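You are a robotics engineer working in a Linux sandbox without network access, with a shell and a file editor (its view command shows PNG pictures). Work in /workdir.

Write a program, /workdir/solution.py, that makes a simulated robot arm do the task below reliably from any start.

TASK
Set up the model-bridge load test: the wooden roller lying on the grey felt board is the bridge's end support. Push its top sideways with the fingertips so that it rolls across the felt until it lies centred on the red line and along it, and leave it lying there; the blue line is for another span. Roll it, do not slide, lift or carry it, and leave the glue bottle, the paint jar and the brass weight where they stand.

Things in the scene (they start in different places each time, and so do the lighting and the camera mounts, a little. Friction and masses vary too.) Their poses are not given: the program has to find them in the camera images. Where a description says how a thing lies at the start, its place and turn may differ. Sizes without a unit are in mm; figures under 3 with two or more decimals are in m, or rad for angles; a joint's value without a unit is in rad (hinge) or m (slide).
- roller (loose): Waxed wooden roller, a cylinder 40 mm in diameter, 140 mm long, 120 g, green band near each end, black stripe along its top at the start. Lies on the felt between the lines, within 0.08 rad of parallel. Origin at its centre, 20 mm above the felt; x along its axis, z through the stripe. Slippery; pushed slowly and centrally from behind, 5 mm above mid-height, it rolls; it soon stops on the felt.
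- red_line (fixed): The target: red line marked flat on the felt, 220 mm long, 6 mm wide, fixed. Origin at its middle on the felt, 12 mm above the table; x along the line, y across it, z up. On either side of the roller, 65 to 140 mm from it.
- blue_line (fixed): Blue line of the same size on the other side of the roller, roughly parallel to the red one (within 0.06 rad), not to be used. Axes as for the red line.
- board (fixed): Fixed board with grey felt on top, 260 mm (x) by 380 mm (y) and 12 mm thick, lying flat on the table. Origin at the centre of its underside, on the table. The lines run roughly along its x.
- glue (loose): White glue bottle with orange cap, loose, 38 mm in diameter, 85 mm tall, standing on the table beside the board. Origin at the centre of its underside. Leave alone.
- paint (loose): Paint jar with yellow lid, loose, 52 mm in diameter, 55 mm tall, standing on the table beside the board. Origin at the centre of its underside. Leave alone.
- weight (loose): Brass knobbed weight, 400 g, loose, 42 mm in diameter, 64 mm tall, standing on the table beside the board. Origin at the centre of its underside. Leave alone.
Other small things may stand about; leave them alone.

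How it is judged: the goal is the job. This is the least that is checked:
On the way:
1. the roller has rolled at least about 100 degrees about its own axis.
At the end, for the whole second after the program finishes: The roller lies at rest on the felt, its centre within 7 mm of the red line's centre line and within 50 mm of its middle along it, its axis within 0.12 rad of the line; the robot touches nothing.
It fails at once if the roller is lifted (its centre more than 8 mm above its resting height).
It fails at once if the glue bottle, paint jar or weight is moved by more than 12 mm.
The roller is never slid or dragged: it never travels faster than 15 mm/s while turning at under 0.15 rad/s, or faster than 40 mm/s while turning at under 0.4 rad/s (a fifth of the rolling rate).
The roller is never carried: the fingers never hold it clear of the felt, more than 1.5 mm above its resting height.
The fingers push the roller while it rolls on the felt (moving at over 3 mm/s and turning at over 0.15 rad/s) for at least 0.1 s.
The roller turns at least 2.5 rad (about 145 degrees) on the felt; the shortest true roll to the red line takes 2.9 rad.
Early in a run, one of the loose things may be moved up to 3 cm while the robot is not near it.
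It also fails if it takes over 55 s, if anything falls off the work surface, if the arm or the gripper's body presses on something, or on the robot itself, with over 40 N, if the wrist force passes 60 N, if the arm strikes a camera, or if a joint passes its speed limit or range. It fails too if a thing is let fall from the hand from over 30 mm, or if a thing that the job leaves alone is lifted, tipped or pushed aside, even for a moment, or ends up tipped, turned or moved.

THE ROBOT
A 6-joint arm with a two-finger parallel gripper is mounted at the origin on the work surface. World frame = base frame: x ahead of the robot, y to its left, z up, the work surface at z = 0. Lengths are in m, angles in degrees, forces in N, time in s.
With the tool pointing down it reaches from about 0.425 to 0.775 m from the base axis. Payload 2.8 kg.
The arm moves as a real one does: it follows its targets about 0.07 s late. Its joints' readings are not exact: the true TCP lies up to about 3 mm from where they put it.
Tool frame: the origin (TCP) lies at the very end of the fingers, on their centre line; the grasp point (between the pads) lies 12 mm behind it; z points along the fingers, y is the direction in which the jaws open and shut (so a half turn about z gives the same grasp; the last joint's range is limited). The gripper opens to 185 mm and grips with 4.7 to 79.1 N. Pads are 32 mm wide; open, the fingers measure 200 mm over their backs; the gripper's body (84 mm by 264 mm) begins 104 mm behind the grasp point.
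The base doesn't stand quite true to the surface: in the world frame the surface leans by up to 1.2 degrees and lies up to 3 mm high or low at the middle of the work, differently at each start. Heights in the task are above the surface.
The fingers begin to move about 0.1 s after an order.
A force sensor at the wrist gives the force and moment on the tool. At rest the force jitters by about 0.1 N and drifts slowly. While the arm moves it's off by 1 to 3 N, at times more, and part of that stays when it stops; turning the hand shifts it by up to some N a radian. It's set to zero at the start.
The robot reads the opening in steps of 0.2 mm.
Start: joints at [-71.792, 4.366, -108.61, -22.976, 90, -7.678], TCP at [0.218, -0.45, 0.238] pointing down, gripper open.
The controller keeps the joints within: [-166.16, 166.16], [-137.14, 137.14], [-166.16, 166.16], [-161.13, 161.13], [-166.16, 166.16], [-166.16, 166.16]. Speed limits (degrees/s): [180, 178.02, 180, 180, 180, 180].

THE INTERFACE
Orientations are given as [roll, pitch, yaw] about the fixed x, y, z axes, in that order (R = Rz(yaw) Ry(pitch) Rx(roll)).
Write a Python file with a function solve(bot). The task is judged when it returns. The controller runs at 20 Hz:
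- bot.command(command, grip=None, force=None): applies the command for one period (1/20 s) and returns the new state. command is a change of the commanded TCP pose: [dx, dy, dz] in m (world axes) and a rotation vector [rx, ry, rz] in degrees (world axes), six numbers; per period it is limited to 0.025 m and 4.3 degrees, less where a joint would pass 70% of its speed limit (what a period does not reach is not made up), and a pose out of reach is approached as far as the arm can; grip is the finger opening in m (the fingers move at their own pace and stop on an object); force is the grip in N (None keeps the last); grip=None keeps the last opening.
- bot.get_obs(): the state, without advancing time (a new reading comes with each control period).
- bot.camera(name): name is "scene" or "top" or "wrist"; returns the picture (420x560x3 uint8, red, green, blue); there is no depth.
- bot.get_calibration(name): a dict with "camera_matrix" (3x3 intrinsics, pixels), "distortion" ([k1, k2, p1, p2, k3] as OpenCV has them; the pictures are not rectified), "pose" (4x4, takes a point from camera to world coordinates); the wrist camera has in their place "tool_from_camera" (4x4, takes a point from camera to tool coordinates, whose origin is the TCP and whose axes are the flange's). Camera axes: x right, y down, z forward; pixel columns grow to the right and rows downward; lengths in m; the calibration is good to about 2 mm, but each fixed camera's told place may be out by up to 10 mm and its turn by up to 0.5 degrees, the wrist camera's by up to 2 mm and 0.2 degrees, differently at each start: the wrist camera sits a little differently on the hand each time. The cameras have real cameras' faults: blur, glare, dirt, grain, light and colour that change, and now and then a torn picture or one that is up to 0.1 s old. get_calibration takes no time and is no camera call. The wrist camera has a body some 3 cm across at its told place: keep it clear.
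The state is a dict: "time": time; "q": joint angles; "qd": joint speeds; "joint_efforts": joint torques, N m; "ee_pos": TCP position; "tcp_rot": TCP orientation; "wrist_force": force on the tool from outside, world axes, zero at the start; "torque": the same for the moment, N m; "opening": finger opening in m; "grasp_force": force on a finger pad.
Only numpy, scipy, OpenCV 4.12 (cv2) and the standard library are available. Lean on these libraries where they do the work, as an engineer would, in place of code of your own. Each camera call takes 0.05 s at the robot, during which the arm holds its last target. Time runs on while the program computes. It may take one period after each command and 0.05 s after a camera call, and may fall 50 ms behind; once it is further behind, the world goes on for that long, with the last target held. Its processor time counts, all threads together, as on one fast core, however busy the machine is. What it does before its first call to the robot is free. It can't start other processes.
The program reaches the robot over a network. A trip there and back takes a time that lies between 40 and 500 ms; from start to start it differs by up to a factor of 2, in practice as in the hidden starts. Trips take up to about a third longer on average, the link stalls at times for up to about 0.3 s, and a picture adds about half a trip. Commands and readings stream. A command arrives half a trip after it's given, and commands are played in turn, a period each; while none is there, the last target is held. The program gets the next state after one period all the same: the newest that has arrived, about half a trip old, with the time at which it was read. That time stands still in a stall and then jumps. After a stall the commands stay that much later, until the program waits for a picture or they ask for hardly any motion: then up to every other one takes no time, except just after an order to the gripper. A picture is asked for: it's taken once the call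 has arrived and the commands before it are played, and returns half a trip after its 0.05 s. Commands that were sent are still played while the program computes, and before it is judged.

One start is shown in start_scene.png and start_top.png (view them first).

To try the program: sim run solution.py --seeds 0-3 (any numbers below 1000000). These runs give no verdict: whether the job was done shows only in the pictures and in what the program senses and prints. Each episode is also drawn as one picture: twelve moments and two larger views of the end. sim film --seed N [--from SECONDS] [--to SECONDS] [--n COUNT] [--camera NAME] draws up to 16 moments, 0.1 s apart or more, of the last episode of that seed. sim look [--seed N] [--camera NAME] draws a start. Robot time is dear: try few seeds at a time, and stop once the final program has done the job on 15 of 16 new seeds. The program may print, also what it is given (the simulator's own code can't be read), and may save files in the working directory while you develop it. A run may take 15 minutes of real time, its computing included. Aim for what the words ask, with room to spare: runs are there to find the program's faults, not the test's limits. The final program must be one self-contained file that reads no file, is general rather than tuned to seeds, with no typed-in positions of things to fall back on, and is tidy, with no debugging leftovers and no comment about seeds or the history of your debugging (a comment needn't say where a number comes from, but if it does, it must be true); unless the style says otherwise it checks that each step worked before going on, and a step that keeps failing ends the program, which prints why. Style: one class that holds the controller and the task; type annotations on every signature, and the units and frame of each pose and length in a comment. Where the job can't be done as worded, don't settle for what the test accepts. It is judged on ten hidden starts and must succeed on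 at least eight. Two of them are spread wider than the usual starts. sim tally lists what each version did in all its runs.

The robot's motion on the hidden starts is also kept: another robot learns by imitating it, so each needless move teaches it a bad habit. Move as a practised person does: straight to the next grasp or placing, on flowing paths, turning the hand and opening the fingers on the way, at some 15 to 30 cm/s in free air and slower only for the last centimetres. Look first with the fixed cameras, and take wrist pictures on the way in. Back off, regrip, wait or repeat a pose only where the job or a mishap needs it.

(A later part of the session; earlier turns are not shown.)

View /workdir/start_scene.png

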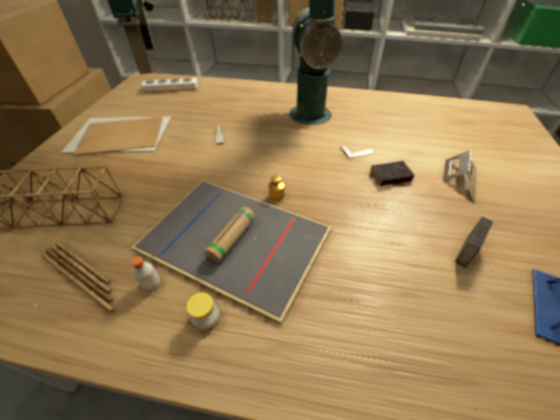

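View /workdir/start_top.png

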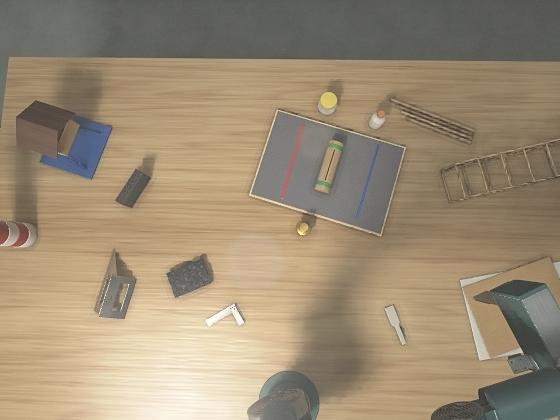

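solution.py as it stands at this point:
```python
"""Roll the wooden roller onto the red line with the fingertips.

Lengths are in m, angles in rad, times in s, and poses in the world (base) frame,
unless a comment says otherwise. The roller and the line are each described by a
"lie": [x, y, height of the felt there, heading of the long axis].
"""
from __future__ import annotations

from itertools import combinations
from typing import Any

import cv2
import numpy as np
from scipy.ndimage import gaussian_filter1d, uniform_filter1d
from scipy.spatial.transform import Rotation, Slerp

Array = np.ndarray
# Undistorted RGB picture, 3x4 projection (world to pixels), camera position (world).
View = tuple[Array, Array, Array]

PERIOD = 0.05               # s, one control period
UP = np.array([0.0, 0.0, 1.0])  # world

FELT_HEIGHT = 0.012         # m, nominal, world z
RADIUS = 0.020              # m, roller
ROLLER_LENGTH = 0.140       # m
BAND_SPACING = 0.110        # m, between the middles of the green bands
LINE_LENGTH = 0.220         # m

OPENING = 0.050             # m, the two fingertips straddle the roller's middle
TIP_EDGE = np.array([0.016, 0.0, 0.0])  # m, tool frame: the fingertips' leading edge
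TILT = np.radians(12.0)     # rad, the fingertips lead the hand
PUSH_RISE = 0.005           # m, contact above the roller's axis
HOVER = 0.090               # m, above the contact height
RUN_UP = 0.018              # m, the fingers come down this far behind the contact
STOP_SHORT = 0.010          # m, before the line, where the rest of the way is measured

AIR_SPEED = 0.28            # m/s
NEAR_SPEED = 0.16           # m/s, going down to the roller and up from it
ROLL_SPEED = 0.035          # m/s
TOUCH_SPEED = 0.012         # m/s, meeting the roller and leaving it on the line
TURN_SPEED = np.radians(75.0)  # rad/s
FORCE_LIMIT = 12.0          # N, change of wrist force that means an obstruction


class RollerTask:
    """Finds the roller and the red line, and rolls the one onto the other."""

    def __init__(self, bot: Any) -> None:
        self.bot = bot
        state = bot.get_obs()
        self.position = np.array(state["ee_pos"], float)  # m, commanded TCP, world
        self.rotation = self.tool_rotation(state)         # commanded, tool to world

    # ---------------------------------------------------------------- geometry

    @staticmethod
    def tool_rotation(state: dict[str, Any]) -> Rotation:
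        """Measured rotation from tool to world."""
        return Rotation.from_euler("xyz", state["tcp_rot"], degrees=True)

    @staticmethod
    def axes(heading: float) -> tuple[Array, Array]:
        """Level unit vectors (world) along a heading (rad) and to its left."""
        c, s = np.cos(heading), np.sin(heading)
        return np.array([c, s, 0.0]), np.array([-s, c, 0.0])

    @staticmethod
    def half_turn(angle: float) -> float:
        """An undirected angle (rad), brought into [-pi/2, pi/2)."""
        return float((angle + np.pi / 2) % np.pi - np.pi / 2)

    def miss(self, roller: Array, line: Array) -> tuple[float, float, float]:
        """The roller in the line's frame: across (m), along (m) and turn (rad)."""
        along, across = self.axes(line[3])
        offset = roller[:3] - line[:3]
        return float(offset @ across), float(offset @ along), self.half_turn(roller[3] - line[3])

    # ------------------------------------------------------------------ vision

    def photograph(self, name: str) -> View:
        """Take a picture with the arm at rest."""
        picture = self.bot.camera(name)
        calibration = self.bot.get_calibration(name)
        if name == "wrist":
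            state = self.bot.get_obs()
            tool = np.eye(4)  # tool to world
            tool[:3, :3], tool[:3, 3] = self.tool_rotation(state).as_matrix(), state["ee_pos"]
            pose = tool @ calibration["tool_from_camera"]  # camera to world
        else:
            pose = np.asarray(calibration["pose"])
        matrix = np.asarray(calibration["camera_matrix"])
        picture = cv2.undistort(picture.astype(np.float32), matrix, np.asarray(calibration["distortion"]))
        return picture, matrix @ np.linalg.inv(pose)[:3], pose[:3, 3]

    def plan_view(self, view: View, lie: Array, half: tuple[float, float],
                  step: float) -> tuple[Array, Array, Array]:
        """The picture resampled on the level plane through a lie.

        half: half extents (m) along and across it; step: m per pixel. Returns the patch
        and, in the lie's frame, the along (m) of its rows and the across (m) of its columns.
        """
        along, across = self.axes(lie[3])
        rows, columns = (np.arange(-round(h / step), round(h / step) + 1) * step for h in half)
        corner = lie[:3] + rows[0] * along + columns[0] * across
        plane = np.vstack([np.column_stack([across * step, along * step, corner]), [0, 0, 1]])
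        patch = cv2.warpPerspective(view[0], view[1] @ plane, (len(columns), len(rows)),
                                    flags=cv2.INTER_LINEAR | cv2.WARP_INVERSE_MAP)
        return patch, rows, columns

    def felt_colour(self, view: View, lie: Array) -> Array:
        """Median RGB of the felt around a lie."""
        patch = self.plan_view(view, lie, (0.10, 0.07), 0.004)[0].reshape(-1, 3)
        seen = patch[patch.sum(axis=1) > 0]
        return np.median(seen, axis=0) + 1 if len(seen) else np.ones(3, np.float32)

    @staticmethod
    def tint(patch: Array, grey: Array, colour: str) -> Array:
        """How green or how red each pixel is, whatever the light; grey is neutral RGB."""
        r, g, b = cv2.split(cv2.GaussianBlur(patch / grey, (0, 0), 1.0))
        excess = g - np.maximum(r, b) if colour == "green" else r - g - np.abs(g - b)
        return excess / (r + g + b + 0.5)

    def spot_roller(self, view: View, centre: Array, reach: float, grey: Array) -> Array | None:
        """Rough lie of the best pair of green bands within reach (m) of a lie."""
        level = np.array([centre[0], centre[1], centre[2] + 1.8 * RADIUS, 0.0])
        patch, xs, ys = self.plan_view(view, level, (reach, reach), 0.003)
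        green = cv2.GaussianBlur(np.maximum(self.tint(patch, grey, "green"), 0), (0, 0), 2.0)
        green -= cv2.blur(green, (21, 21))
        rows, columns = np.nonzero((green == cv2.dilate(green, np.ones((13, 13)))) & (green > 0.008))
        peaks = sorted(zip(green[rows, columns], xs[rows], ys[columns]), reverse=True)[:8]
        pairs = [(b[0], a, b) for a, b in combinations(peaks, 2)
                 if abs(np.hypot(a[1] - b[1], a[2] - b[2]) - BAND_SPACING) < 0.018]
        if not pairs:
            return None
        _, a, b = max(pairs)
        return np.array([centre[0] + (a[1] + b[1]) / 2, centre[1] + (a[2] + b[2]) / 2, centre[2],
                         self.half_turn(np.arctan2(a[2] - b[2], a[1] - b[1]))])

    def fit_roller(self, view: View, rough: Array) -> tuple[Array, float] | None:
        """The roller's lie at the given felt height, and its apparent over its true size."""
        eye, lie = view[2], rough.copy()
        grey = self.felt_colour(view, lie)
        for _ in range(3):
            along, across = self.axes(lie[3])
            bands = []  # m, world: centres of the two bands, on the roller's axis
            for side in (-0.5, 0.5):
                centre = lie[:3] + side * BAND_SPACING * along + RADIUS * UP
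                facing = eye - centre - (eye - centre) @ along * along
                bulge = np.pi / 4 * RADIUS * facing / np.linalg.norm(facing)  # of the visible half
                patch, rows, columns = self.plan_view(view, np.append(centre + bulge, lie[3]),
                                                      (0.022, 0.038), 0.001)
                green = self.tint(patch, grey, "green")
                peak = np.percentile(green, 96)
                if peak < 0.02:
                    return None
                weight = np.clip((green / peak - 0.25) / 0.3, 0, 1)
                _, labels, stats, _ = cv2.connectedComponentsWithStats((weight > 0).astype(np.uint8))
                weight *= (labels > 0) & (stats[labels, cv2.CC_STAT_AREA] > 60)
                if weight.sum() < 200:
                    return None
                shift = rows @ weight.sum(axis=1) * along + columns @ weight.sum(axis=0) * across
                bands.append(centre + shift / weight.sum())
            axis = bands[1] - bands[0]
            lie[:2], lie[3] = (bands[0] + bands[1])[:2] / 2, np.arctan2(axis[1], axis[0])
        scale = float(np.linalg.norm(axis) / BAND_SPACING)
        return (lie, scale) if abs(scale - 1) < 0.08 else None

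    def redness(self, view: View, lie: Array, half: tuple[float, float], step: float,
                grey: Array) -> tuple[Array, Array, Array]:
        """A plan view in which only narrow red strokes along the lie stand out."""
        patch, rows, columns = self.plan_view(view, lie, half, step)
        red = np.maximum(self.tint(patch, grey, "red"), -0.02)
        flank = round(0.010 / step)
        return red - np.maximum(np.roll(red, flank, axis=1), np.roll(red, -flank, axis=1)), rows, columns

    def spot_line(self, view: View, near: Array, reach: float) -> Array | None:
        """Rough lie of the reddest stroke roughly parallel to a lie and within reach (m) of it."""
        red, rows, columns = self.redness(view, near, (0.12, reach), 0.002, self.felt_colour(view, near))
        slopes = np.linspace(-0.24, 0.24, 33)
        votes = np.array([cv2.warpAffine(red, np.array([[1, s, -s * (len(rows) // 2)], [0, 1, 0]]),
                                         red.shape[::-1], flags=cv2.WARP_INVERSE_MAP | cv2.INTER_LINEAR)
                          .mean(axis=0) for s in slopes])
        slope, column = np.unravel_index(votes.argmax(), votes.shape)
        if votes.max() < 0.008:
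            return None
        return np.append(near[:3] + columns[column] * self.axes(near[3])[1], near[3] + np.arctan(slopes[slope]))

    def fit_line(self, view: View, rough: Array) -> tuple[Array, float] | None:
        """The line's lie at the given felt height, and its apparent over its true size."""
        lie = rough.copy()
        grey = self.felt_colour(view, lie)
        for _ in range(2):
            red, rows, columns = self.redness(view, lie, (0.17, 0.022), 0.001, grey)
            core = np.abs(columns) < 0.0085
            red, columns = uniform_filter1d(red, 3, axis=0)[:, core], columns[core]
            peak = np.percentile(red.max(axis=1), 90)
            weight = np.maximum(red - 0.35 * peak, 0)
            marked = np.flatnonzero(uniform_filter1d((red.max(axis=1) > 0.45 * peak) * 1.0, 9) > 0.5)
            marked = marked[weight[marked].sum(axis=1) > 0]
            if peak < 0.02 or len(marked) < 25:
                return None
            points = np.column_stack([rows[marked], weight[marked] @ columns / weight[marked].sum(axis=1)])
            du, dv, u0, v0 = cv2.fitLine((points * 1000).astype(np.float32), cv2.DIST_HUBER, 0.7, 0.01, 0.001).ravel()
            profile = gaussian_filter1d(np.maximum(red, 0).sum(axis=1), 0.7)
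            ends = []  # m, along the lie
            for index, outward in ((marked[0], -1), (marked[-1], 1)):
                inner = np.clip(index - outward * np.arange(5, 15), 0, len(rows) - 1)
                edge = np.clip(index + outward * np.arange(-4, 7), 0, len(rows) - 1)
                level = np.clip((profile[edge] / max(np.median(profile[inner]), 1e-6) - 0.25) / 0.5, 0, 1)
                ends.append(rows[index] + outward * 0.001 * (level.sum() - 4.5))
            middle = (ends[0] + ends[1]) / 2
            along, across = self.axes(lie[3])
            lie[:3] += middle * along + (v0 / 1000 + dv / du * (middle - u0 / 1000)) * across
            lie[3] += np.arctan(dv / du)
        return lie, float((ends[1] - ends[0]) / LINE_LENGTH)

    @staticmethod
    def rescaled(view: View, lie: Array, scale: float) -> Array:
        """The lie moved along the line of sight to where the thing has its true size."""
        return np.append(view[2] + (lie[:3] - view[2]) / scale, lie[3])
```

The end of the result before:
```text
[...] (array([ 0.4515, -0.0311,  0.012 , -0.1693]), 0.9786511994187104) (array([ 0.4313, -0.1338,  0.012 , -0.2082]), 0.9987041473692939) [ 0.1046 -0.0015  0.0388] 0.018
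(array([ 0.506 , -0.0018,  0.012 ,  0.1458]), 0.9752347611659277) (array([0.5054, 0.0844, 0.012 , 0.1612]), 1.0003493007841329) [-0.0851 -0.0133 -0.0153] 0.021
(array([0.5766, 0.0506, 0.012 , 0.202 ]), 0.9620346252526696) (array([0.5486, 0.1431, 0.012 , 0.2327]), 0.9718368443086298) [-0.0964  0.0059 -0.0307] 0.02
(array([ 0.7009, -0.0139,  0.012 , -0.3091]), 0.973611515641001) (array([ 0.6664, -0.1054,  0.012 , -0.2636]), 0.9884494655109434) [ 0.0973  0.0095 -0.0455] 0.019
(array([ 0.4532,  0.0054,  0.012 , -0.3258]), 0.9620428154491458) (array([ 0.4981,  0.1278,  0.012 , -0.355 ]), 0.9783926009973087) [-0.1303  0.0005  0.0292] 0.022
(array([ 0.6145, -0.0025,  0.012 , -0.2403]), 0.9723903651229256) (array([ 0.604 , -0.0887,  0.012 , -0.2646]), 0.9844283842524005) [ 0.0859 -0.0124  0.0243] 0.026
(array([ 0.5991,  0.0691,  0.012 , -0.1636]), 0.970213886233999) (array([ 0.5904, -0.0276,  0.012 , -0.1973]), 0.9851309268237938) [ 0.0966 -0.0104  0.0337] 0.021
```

```bash
cd /workdir; sed -i 's/^BAND_SPACING = 0.110 /BAND_SPACING = 0.108 /' solution.py; cat >> solution.py <<'E'

    def survey(self) -> tuple[Array, Array]:
        """Lies of the roller and the red line, from the fixed cameras."""
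        for name in ("top", "scene", "top", "scene"):
            view = self.photograph(name)
            grey = np.full(3, np.median(view[0][::8, ::8]) + 1, np.float32)
            rough = self.spot_roller(view, np.array([*WORK_CENTRE, FELT_HEIGHT, 0.0]), WORK_REACH, grey)
            roller = None if rough is None else self.fit_roller(view, rough)
            rough = None if roller is None else self.spot_line(view, roller[0], 0.21)
            line = None if rough is None else self.fit_line(view, rough)
            if line is not None and abs(line[1] - 1) < 0.12:
                return roller[0], line[0]
        raise RuntimeError("the fixed cameras do not show the roller and the red line")

    def find_near(self, view: View, roller: Array, line: Array) -> tuple[tuple[Array, float], tuple[Array, float]] | None:
        """Lies and apparent sizes of the roller and the line near their expected lies."""
        rough = self.spot_roller(view, roller, 0.13, self.felt_colour(view, roller))
        seen_roller = None if rough is None else self.fit_roller(view, rough)
        rough = self.spot_line(view, line, 0.06)
        seen_line = None if rough is None else self.fit_line(view, rough)
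        if seen_roller is None or seen_line is None or abs(seen_line[1] - 1) > 0.08:
            return None
        return seen_roller, seen_line

    def inspect(self, roller: Array, line: Array, sound: bool = False) -> tuple[Array, Array]:
        """Fresh lies of the roller and the line; with sound, the felt's height is measured too."""
        for name in ("wrist", "wrist", "scene", "top"):
            view = self.photograph(name)
            found = self.find_near(view, roller, line)
            if found is None:
                continue
            print(name, found)
            if name == "wrist" and sound:
                found = self.find_near(view, *(self.rescaled(view, *seen) for seen in found)) or found
                print(name, found)
            return found[0][0], found[1][0]
        raise RuntimeError("no camera shows the roller and the red line any more")

    # ------------------------------------------------------------------ motion

    def follow(self, path: Array, limits: Array, rotation: Rotation, guarded: bool = False) -> bool:
        """Move the TCP along a path (n x 3, m, world) within its speed limits (n, m/s).

        The hand turns to the given rotation on the way. Returns False if a guarded move
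        was broken off because the hand met an obstruction.
        """
        steps = np.maximum(np.linalg.norm(np.diff(path, axis=0), axis=1), 1e-9)
        turn = self.turn_to(rotation)
        speed = np.minimum(limits, TURN_SPEED * steps.sum() / max(np.linalg.norm(turn), 1e-6))
        speed[0] = speed[-1] = 0.0
        for i, step in enumerate(steps):
            speed[i + 1] = min(speed[i + 1], np.sqrt(speed[i] ** 2 + 2 * ACCELERATION * step))
        for i, step in reversed(list(enumerate(steps))):
            speed[i] = min(speed[i], np.sqrt(speed[i + 1] ** 2 + 2 * ACCELERATION * step))
        arrival = np.append(0, np.cumsum(2 * steps / (speed[:-1] + speed[1:])))  # s
        distance = np.append(0, np.cumsum(steps))                                # m
        ticks = np.arange(-1, np.ceil(arrival[-1] / PERIOD) + 3) * PERIOD
        start, calm = self.rotation, np.array(self.bot.get_obs()["wrist_force"])
        for done in uniform_filter1d(np.interp(ticks, arrival, distance), 3, mode="nearest")[1:]:
            position = np.array([np.interp(done, distance, axis) for axis in path.T])
            attitude = Rotation.from_rotvec(turn * done / distance[-1]) * start
            state = self.bot.command([*(position - self.position),
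                                      *(attitude * self.rotation.inv()).as_rotvec(degrees=True)], grip=OPENING)
            self.position, self.rotation = position, attitude
            if guarded and np.linalg.norm(state["wrist_force"] - calm) > FORCE_LIMIT:
                return False
        return True

    def turn_to(self, rotation: Rotation) -> Array:
        """Rotation vector (rad, world) to a hand rotation, the way round that the last joint allows."""
        turn = (rotation * self.rotation.inv()).as_rotvec()
        forward = [self.rotation.apply([1, 0, 0]), rotation.apply([1, 0, 0])]
        yaw = np.diff([np.arctan2(v[1], v[0]) for v in forward])[0]
        if abs(yaw) > np.pi / 2 and yaw * turn[2] < 0:
            turn *= 1 - 2 * np.pi / np.linalg.norm(turn)
        return turn

    @staticmethod
    def curve(*knots: Array) -> Array:
        """Points (m, world) on the Bezier curve with these control points."""
        t = np.linspace(0, 1, 120)[:, None]
        n = len(knots) - 1
        return sum(comb(n, k) * t ** k * (1 - t) ** (n - k) * knot for k, knot in enumerate(knots))

    # -------------------------------------------------------------------- task

    def stance(self, roller: Array, line: Array) -> tuple[Array, Rotation]:
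        """Level direction (world) from the roller square to the line, and the hand's rotation for it."""
        forward = -np.sign(self.miss(roller, line)[0]) * self.axes(line[3])[1]
        return forward, Rotation.from_euler("xyz", [np.pi, -TILT, np.arctan2(forward[1], forward[0])])

    def behind(self, roller: Array, forward: Array, rotation: Rotation) -> Array:
        """TCP position (m, world) at which the fingertips just touch the roller from behind."""
        skew = abs(self.axes(roller[3])[0] @ forward)  # one fingertip meets a skewed roller first
        reach = np.sqrt(RADIUS ** 2 - PUSH_RISE ** 2) + skew * (OPENING / 2 + 0.004)
        return roller[:3] + (RADIUS + PUSH_RISE) * UP - reach * forward - rotation.apply(TIP_EDGE)

    def on_line(self, roller: Array, line: Array) -> Array:
        """The lie that the roller has once it has rolled to the line."""
        across = self.axes(roller[3])[1]
        normal = self.axes(line[3])[1]
        centre = roller[:3] - self.miss(roller, line)[0] / (across @ normal) * across
        return np.array([centre[0], centre[1], line[2], roller[3]])

    def approach(self, roller: Array, line: Array) -> None:
        """Swing round the base to above the start of the push, turning the hand on the way."""
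        forward, rotation = self.stance(roller, line)
        goal = self.behind(roller, forward, rotation) - RUN_UP * forward + HOVER * UP
        first, last = (np.array([np.hypot(*p[:2]), np.arctan2(p[1], p[0]), p[2]]) for p in (self.position, goal))
        high = (first + last) / 2
        high[2] = max(first[2], last[2])
        radius, bearing, height = self.curve(first, high, last).T
        path = np.column_stack([radius * np.cos(bearing), radius * np.sin(bearing), height])
        self.follow(path, np.full(len(path), AIR_SPEED), rotation)

    def roll(self, roller: Array, line: Array) -> tuple[Array, Array]:
        """Come down behind the roller and roll it to the line; returns the expected lies."""
        forward, rotation = self.stance(roller, line)
        touch = self.behind(roller, forward, rotation)
        goal = self.on_line(roller, line)
        goal[:3] -= STOP_SHORT * forward
        entry = touch - RUN_UP * forward
        descent = self.curve(self.position, entry + 0.5 * HOVER * UP, entry, entry, touch - 0.004 * forward)
        push = np.linspace(descent[-1], self.behind(goal, forward, rotation), 200)[1:]
        travel = (push - touch) @ forward
        remaining = travel[-1] - travel
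        limits = np.concatenate([
            np.interp(np.linalg.norm(descent - descent[-1], axis=1), [0, 0.05], [TOUCH_SPEED, NEAR_SPEED]),
            np.interp(np.minimum(travel - 0.002, remaining), [0, 0.012], [TOUCH_SPEED, ROLL_SPEED])])
        self.follow(np.vstack([descent, push]), limits, rotation, guarded=True)
        roller, line = self.inspect(goal, line)
        print("mid", self.miss(roller, line), "gap", (self.behind(roller, forward, rotation) - self.position) @ forward)
        rest = (self.on_line(roller, line) - roller)[:3] @ forward
        if rest > 0.001:
            self.follow(np.linspace(self.position, self.position + rest * forward, 40),
                        np.full(40, TOUCH_SPEED), rotation, guarded=True)
            roller = self.on_line(roller, line)
        back = self.position - RUN_UP * forward
        path = self.curve(self.position, back, back + 0.07 * UP)
        self.follow(path, np.full(len(path), NEAR_SPEED), rotation)
        return roller, line

    def run(self) -> None:
        """Do the job."""
        roller, line = self.survey()
        print("survey", roller, line, self.miss(roller, line))
        self.approach(roller, line)
        roller, line = self.inspect(roller, line, sound=True)
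        print("hover", self.miss(roller, line))
        roller, line = self.inspect(*self.roll(roller, line))
        print("end", self.miss(roller, line))


def solve(bot: Any) -> None:
    """Entry point."""
    try:
        RollerTask(bot).run()
    except RuntimeError as reason:
        print(f"stopped: {reason}")
E
python3 - <<'E'
s=open('/workdir/solution.py').read()
s=s.replace("from typing import Any","from math import comb\nfrom typing import Any").replace("Rotation, Slerp","Rotation")
s=s.replace("FELT_HEIGHT =","WORK_CENTRE = (0.6, 0.0)    # m, world: middle of the arm's reach, ahead of the base\nWORK_REACH = 0.45           # m, half width of the square searched around it\nFELT_HEIGHT =",1)
s=s.replace("TURN_SPEED =","ACCELERATION = 0.6         # m/s^2\nTURN_SPEED =",1)
open('/workdir/solution.py','w').write(s)
E
cat > dev/tail.py <<'E'

# ---- dev recorder
import pickle, os, time
np.set_printoptions(precision=4, suppress=True, linewidth=200, legacy='1.25')
_solve = solve
class Rec:
    def __init__(s,b): s.b=b; s.log=[]; s.pics=[]
    def get_obs(s): return s.b.get_obs()
    def get_calibration(s,n): return s.b.get_calibration(n)
    def command(s,c,grip=None,force=None):
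        o=s.b.command(c,grip=grip,force=force); s.log.append((c,o)); return o
    def camera(s,n):
        im=s.b.camera(n); s.pics.append((n,im,s.b.get_calibration(n),s.b.get_obs(),len(s.log))); return im
def solve(bot):
    r=Rec(bot)
    try:
        _solve(r)
        print('T',bot.get_obs()['time'],[p[0] for p in r.pics])
        for i in range(20): bot.command([0]*6)
        r.camera('wrist'); r.camera('scene')
    finally:
        os.makedirs('/workdir/dev/rec',exist_ok=True)
        f=f'/workdir/dev/rec/{time.time_ns()}.pkl'
        pickle.dump((r.log,r.pics),open(f,'wb')); print(f)
E
cat solution.py dev/tail.py > dev/run.py; sim run dev/run.py --seeds 0-1
```

```text
seed 0: ran (13.35 s)
  peaks (forces smoothed over 0.04 s; joint_speed as a share of its limit): {'wrist_N': 1.65, 'joint_speed': 0.3}
  printed:
    survey [ 0.4749  0.031   0.012  -0.3042] [ 0.4553 -0.0648  0.012  -0.3304] (0.09694586759651239, -0.012577151377296394, 0.02622470737771776)
    wrist ((array([ 0.4701,  0.0288,  0.012 , -0.3068]), 1.0081047141471324), (array([ 0.4511, -0.0673,  0.012 , -0.3317]), 1.0056085631843994))
    wrist ((array([ 0.4701,  0.029 ,  0.0147, -0.3063]), 0.99884672028026), (array([ 0.4511, -0.0666,  0.0139, -0.3318]), 1.0000634475182695))
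    hover (0.09658475204277399, -0.013210848200684012, 0.025470743129216933)
    wrist ((array([ 0.4439, -0.0526,  0.0139, -0.3027]), 1.0009913065748826), (array([ 0.451 , -0.067 ,  0.0139, -0.3289]), 0.9985398508380802))
    mid (0.01132079685899075, -0.011347280300784584, 0.026255091022693522) gap -0.0010033379555999726
    wrist ((array([ 0.4409, -0.0625,  0.0139, -0.308 ]), 1.00049905763715), (array([ 0.4512, -0.0667,  0.0139, -0.3289]), 1.0000543355947065))
    end (0.0006436501983577355, -0.011089274458311026, 0.020898820889494463)
    T 10.6583 ['top', 'wrist', 'wrist', 'wrist']
    /workdir/dev/rec/1799214243992035907.pkl
seed 1: ran (14.34 s)
  peaks (forces smoothed over 0.04 s; joint_speed as a share of its limit): {'wrist_N': 1.7, 'joint_speed': 0.19}
  printed:
    survey [0.5939 0.1473 0.012  0.2783] [0.6194 0.0392 0.012  0.3099] (0.11070512643821737, 0.008665886187434394, -0.03153100913261708)
    wrist ((array([0.6046, 0.1334, 0.012 , 0.2726]), 0.9959416710632492), (array([0.6297, 0.0253, 0.012 , 0.3067]), 0.9960328406336801))
    wrist ((array([0.6047, 0.1333, 0.0106, 0.2731]), 1.0012023248652109), (array([0.6299, 0.0248, 0.0107, 0.3067]), 0.9999524900275322))
    hover (0.11098280298050925, 0.008798360878072545, -0.03358351480805899)
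    wrist ((array([0.6315, 0.0367, 0.0107, 0.271 ]), 1.0007788420017003), (array([0.6297, 0.0247, 0.0107, 0.3019]), 0.9985291155594909))
    mid (0.010910461955680382, 0.00535734365705959, -0.030957249649738783) gap -0.0009134844812822193
    wrist ((array([0.6343, 0.0261, 0.0107, 0.2752]), 0.9989878834195851), (array([0.6293, 0.0248, 0.0107, 0.3032]), 1.0007019389820264))
    end (-0.00018142932532287396, 0.005147843848290368, -0.02807777804149003)
    T 11.6583 ['top', 'wrist', 'wrist', 'wrist']
    /workdir/dev/rec/1799214244685868926.pkl
seed 0 drawn, picture: /workdir/pics/film_4_0.png
seed 1 drawn, picture: /workdir/pics/film_4_1.png
2 run
```

View /workdir/pics/film_4_0.png

```bash
cd /workdir; cat > dev/show.py <<'E'
import pickle,glob,sys,cv2,numpy as np
fs=sorted(glob.glob('dev/rec/*.pkl'))[-int(sys.argv[1]):]
rows=[]
for f in fs:
    log,pics=pickle.load(open(f,'rb'))
    w=[p[1][...,::-1] for p in pics if p[0]=='wrist']
    rows.append(np.hstack((w[:3]+[w[0]*0]*3)[:3]+[pics[-1][1][...,::-1]]))
m=np.vstack(rows); s=min(0.85,1900/m.shape[0])
cv2.imwrite('dev/m.png',cv2.resize(m,None,fx=s,fy=s,interpolation=cv2.INTER_AREA))
E
python3 dev/show.py 2; sim film --seed 1 --from 4 --to 11.5 --n 12 --camera scene
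```

View /workdir/dev/m.png

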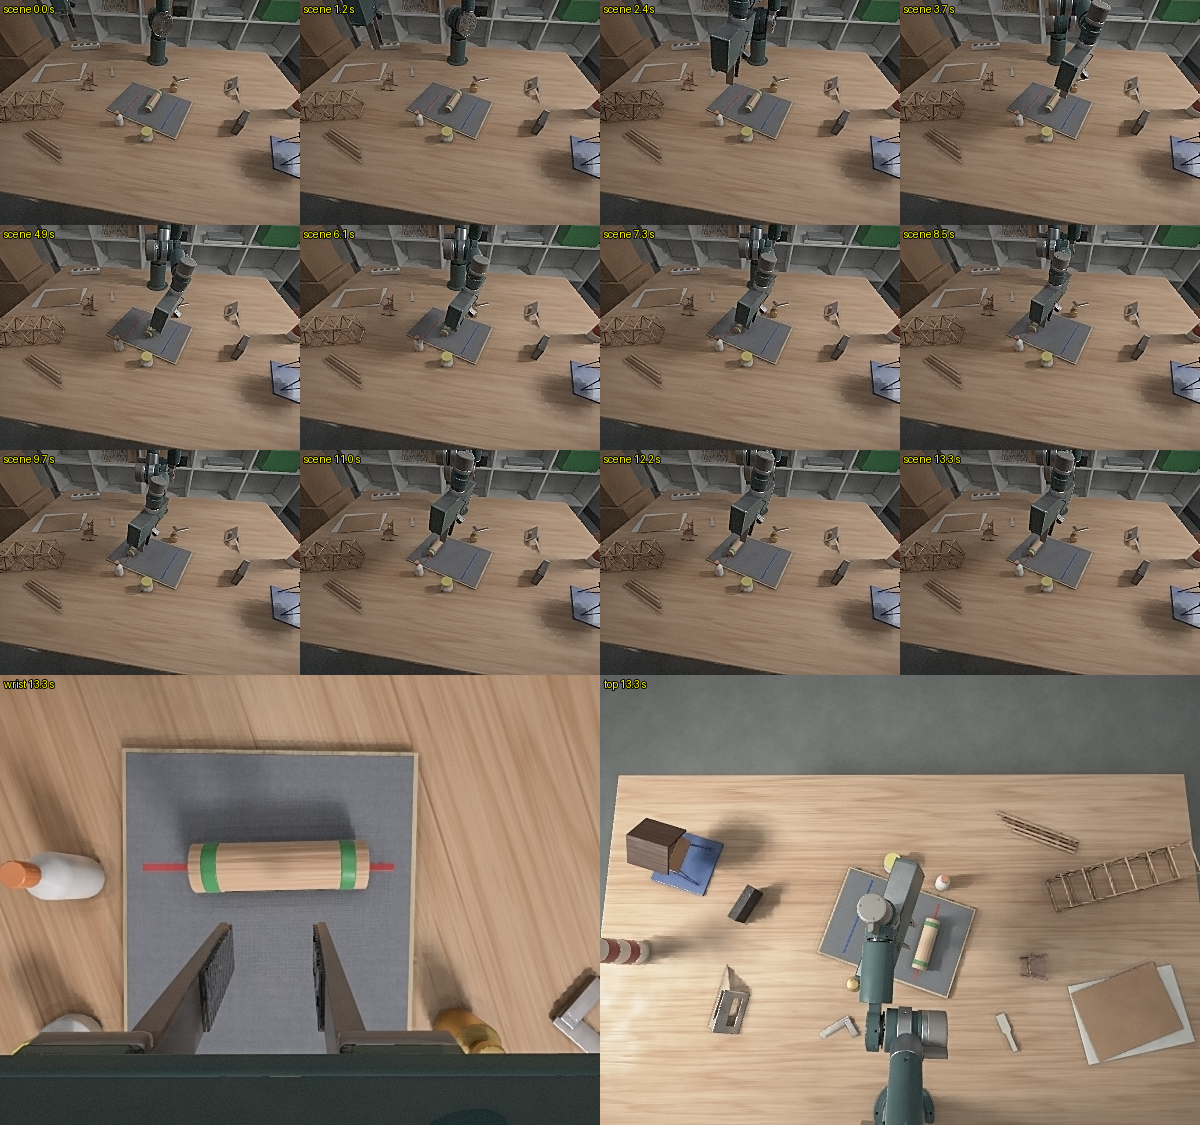

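```text
picture: /workdir/pics/part_0_1.png
```

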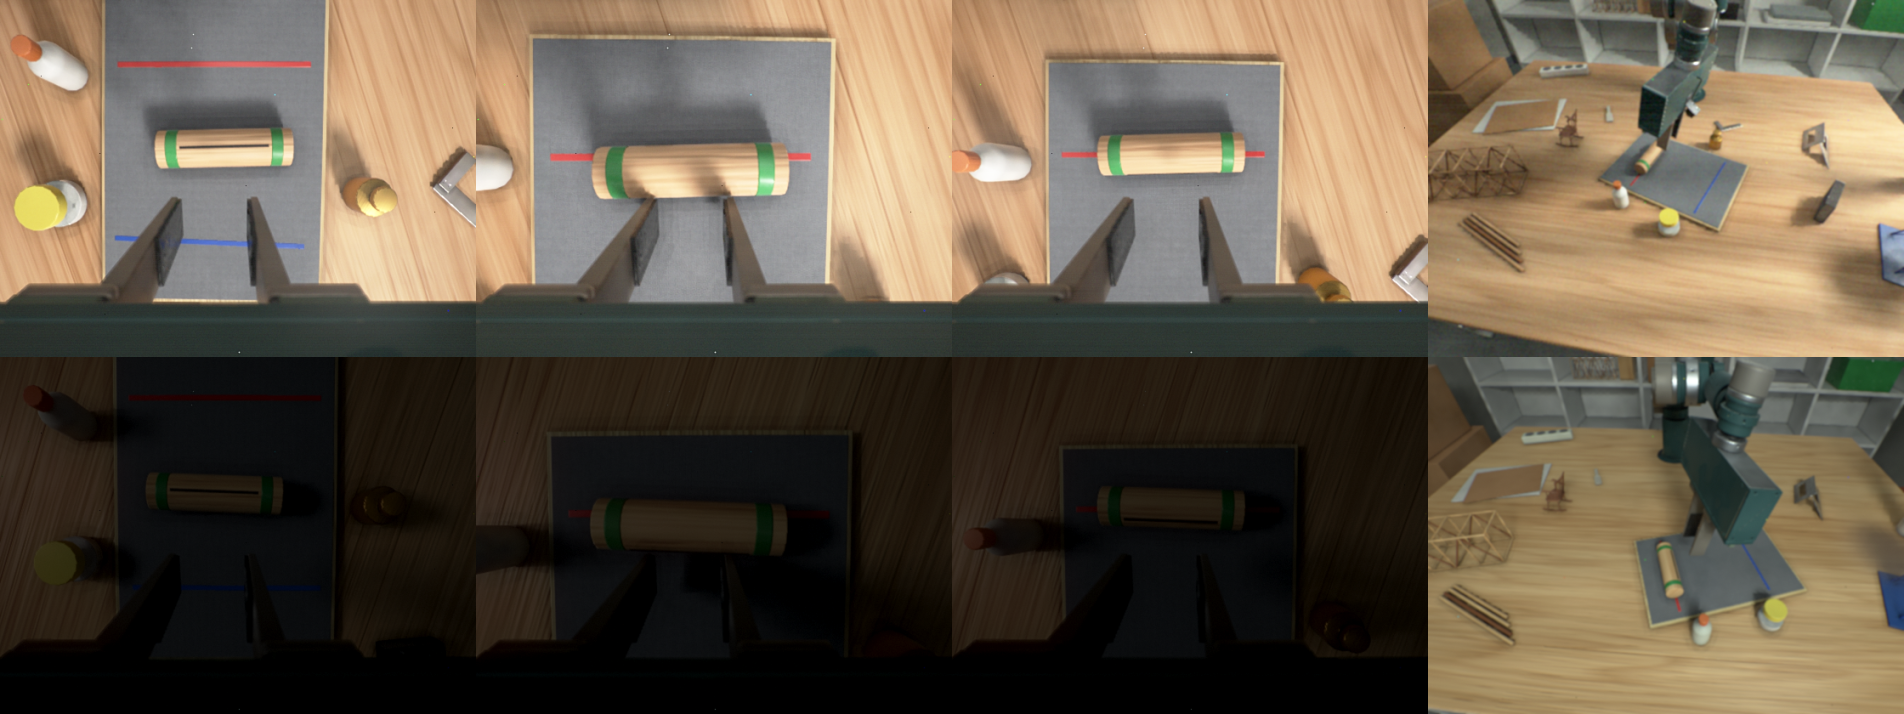

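```bash
cd /workdir; sim run dev/run.py --seeds 2; sed 's/^OPENING = 0.050/OPENING = 0.110/' dev/run.py > dev/run2.py; sim run dev/run2.py --seeds 2; python3 dev/show.py 2
```

View /workdir/dev/m.png

```text
seed 2: ran (13.75 s)
  peaks (forces smoothed over 0.04 s; joint_speed as a share of its limit): {'wrist_N': 1.77, 'joint_speed': 0.27}
  printed:
    survey [ 0.6082  0.0493  0.012  -0.2378] [ 0.5741 -0.0397  0.012  -0.3115] (0.09515733765902966, 0.005154320919290818, 0.07368024064956336)
    wrist ((array([ 0.5992,  0.0464,  0.012 , -0.2433]), 0.9953559887009086), (array([ 0.5653, -0.0405,  0.012 , -0.3225]), 0.993158115138067))
    wrist ((array([ 0.5993,  0.0463,  0.0104, -0.2436]), 1.0022189214271073), (array([ 0.5651, -0.0413,  0.0097, -0.3225]), 0.9996166967165084))
    hover (0.09388952958654914, 0.004673326154271585, 0.07880966679154544)
    wrist ((array([ 0.5792, -0.0347,  0.0097, -0.2426]), 1.0026863399467365), (array([ 0.5656, -0.0417,  0.0097, -0.3204]), 0.9986363975876222))
    mid (0.01099695803497262, 0.010679251789332442, 0.07784504439061823) gap -0.0007783116638900631
    wrist ((array([ 0.5764, -0.0449,  0.0097, -0.2451]), 1.0002351300366261), (array([ 0.5653, -0.0413,  0.0097, -0.3204]), 0.99797911436551))
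    end (9.819084327676675e-05, 0.011655821640468697, 0.07527738813168838)
    T 11.0667 ['top', 'wrist', 'wrist', 'wrist']
    /workdir/dev/rec/1799214279777002564.pkl
seed 2 drawn, picture: /workdir/pics/film_5_2.png
1 run
seed 2: ran (13.71 s)
  peaks (forces smoothed over 0.04 s; joint_speed as a share of its limit): {'wrist_N': 1.77, 'joint_speed': 0.27}
  printed:
    survey [ 0.6082  0.0493  0.012  -0.2378] [ 0.5741 -0.0397  0.012  -0.3115] (0.09515733765902966, 0.005154320919290818, 0.07368024064956336)
    wrist ((array([ 0.5992,  0.0464,  0.012 , -0.2433]), 0.9948384031810844), (array([ 0.5652, -0.0404,  0.012 , -0.3226]), 0.9930122180990028))
    wrist ((array([ 0.5992,  0.0462,  0.0103, -0.2439]), 1.0024385380833096), (array([ 0.565 , -0.0412,  0.0096, -0.3227]), 0.9996551992982858))
    hover (0.09379830694467317, 0.004704907872724096, 0.0787908247127116)
    wrist ((array([ 0.579 , -0.0349,  0.0096, -0.227 ]), 1.0056493832301363), (array([ 0.5657, -0.0418,  0.0096, -0.3211]), 1.001867992400234))
    mid (0.010755958748006438, 0.01045797839602051, 0.09417959038993984) gap -0.001480413735075226
    wrist ((array([ 0.5765, -0.0444,  0.0096, -0.2437]), 1.000665904531579), (array([ 0.5653, -0.0412,  0.0096, -0.3198]), 0.9982664540849245))
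    end (0.00043687574421193734, 0.01168150942372127, 0.07613451123098969)
    T 11.0333 ['top', 'wrist', 'wrist', 'wrist']
    /workdir/dev/rec/1799214291504685915.pkl
seed 2 drawn, picture: /workdir/pics/film_6_2.png
1 run
```

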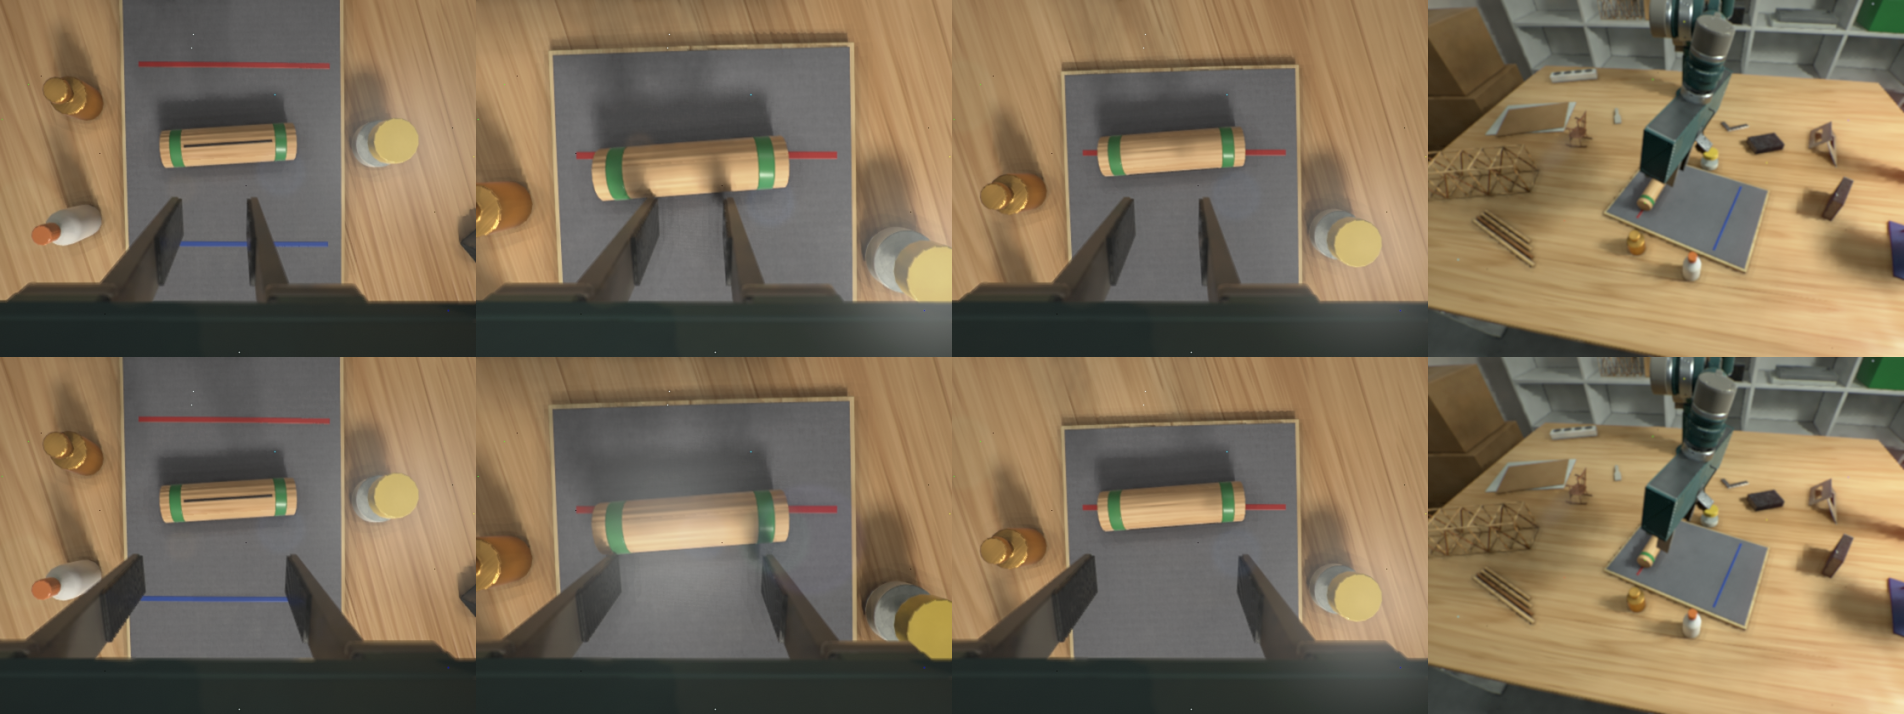

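```bash
cd /workdir; python3 - <<'E'
import pickle,glob,numpy as np
np.set_printoptions(precision=2,suppress=True,linewidth=200)
for f in sorted(glob.glob('dev/rec/*.pkl'))[:3]:
    log,pics=pickle.load(open(f,'rb'))
    p0=pics[0][3]['ee_pos']; cmd=p0+np.cumsum([np.array(c[:3],float) for c,o in log],axis=0)
    for n,im,c,o,k in pics[1:]:
        print(n,k,'t last cmd',log[k-1][1]['time'],'t pic',o['time'],'err mm',(o['ee_pos']-cmd[k-1])*1e3,'qd',np.abs(o['qd']).max().round(2),o['wrist_force'],o['opening'])
    print(im.shape, np.array([np.linalg.norm(o['wrist_force']) for c,o in log]).max())
E
sed -e 's/np.minimum(travel - 0.002, remaining)/travel - 0.002/' -e 's/^STOP_SHORT = 0.010/STOP_SHORT = 0.025/' dev/run.py > dev/run2.py; sim run dev/run2.py --seeds 7 ; sim run dev/run2.py --seeds 10
```

```text
wrist 60 t last cmd 3.1417 t pic 3.325 err mm [ 0.17 -0.4   1.52] qd 0.43 [ 1.63 -1.33 -0.47] 0.049929
wrist 158 t last cmd 8.225 t pic 8.4167 err mm [ 0.13 -0.52  0.76] qd 0.04 [ 1.52 -0.94 -0.26] 0.049929
wrist 199 t last cmd 10.4667 t pic 10.6583 err mm [-0.64 -1.76  0.8 ] qd 0.56 [ 1.81 -1.31 -0.5 ] 0.049929
wrist 199 t last cmd 10.4667 t pic 11.85 err mm [ 0.16 -0.45  0.78] qd 0.03 [ 1.38 -1.09 -0.53] 0.049929
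scene 199 t last cmd 10.4667 t pic 12.0083 err mm [ 0.16 -0.45  0.78] qd 0.06 [ 1.51 -1.19 -0.72] 0.049929
(420, 560, 3) 3.014376101341774
wrist 72 t last cmd 3.7083 t pic 3.9 err mm [ 0.26 -0.42  1.03] qd 0.35 [-0.4   0.53  0.13] 0.049929
wrist 179 t last cmd 9.25 t pic 9.425 err mm [ 0.07 -0.5   0.7 ] qd 0.06 [-0.44  0.6   0.29] 0.049929
wrist 220 t last cmd 11.4833 t pic 11.6583 err mm [ 0.09 -0.56  0.2 ] qd 0.28 [-0.12  0.1   0.29] 0.049929
wrist 220 t last cmd 11.4833 t pic 12.85 err mm [ 0.36 -0.41  0.99] qd 0.06 [-0.13  0.34  0.65] 0.049929
scene 220 t last cmd 11.4833 t pic 13.0083 err mm [ 0.36 -0.4   1.  ] qd 0.05 [-0.35  0.15  0.5 ] 0.049929
(420, 560, 3) 2.699403453284847
wrist 66 t last cmd 3.5333 t pic 3.7083 err mm [ 0.3  -0.54  1.41] qd 0.3 [-0.3  -0.32  0.32] 0.049929
wrist 163 t last cmd 8.5583 t pic 8.825 err mm [ 0.1  -0.54  0.76] qd 0.07 [-0.04 -0.49 -0.  ] 0.049929
wrist 204 t last cmd 10.8833 t pic 11.0667 err mm [-0.37 -1.59  0.72] qd 0.43 [-0.41 -0.63  0.13] 0.049929
wrist 204 t last cmd 10.8833 t pic 12.2417 err mm [ 0.26 -0.46  1.21] qd 0.07 [-0.24 -0.57  0.18] 0.049929
scene 204 t last cmd 10.8833 t pic 12.4167 err mm [ 0.25 -0.46  1.21] qd 0.05 [-0.2  -0.52  0.19] 0.049929
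(420, 560, 3) 2.3752355284101037
seed 7: ran (13.81 s)
  peaks (forces smoothed over 0.04 s; joint_speed as a share of its limit): {'wrist_N': 4.63, 'joint_speed': 0.3}
  printed:
    survey [ 0.4448 -0.0119  0.012  -0.1293] [ 0.4298 -0.1149  0.012  -0.169 ] (0.10405242611629625, -0.0025366959604847146, 0.03975838052409841)
    wrist ((array([ 0.448 , -0.0119,  0.012 , -0.1403]), 0.9997527168714522), (array([ 0.4326, -0.1131,  0.012 , -0.1818]), 0.9940253974457102))
    wrist ((array([ 0.448 , -0.0119,  0.0119, -0.1403]), 1.0000762537922165), (array([ 0.4326, -0.1139,  0.01  , -0.1817]), 0.9997017059295269))
    hover (0.1030359453011005, -0.0032701240604149384, 0.04139173300563703)
    wrist ((array([ 0.4366, -0.0896,  0.01  , -0.1481]), 1.0052065189238095), (array([ 0.433 , -0.1144,  0.01  , -0.1786]), 0.9996492017254984))
    mid (0.025030691357759614, -0.0008992682535845315, 0.030457080746260745) gap 0.0006953625809059129
    wrist ((array([ 0.4332, -0.1139,  0.01  , -0.141 ]), 1.0021114226040282), (array([ 0.4332, -0.1141,  0.01  , -0.1777]), 1.0005654161792668))
    end (0.0002495037279340432, -3.00149976166851e-05, 0.03667997008659629)
    T 11.175 ['top', 'wrist', 'wrist', 'wrist']
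    /workdir/dev/rec/1799214369587535541.pkl
seed 7 drawn, picture: /workdir/pics/film_7_7.png
1 run
seed 10: ran (14.77 s)
  peaks (forces smoothed over 0.04 s; joint_speed as a share of its limit): {'wrist_N': 4.07, 'joint_speed': 0.26}
  printed:
    survey [ 0.6774 -0.0118  0.012  -0.2775] [ 0.6437 -0.1059  0.012  -0.2281] (0.09920088499243677, 0.011558501846529387, -0.04940371689716727)
    wrist ((array([ 0.6814, -0.0136,  0.012 , -0.2835]), 0.9935123412004165), (array([ 0.648 , -0.1073,  0.012 , -0.2291]), 0.9953277459696189))
    wrist ((array([ 0.6816, -0.0138,  0.0098, -0.2832]), 1.0005919374599974), (array([ 0.6479, -0.1079,  0.0104, -0.229 ]), 0.999953643321483))
    hover (0.09924567580350802, 0.011431839940475122, -0.05419610800351693)
    wrist ((array([ 0.6601, -0.0855,  0.0104, -0.285 ]), 0.9987275149136661), (array([ 0.6475, -0.1085,  0.0104, -0.2366]), 0.9958127545573833))
    mid (0.025371519320369317, 0.006845130491531206, -0.048356278559464894) gap 0.000366574384641753
    wrist ((array([ 0.6533, -0.1088,  0.0104, -0.2839]), 0.9964221081668162), (array([ 0.6477, -0.1079,  0.0104, -0.2299]), 0.9974193555832078))
    end (0.0004594432802128737, 0.005623086416709091, -0.05403410124109942)
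    T 11.95 ['top', 'wrist', 'wrist', 'wrist']
    /workdir/dev/rec/1799214382452308684.pkl
seed 10 drawn, picture: /workdir/pics/film_8_10.png
1 run
```

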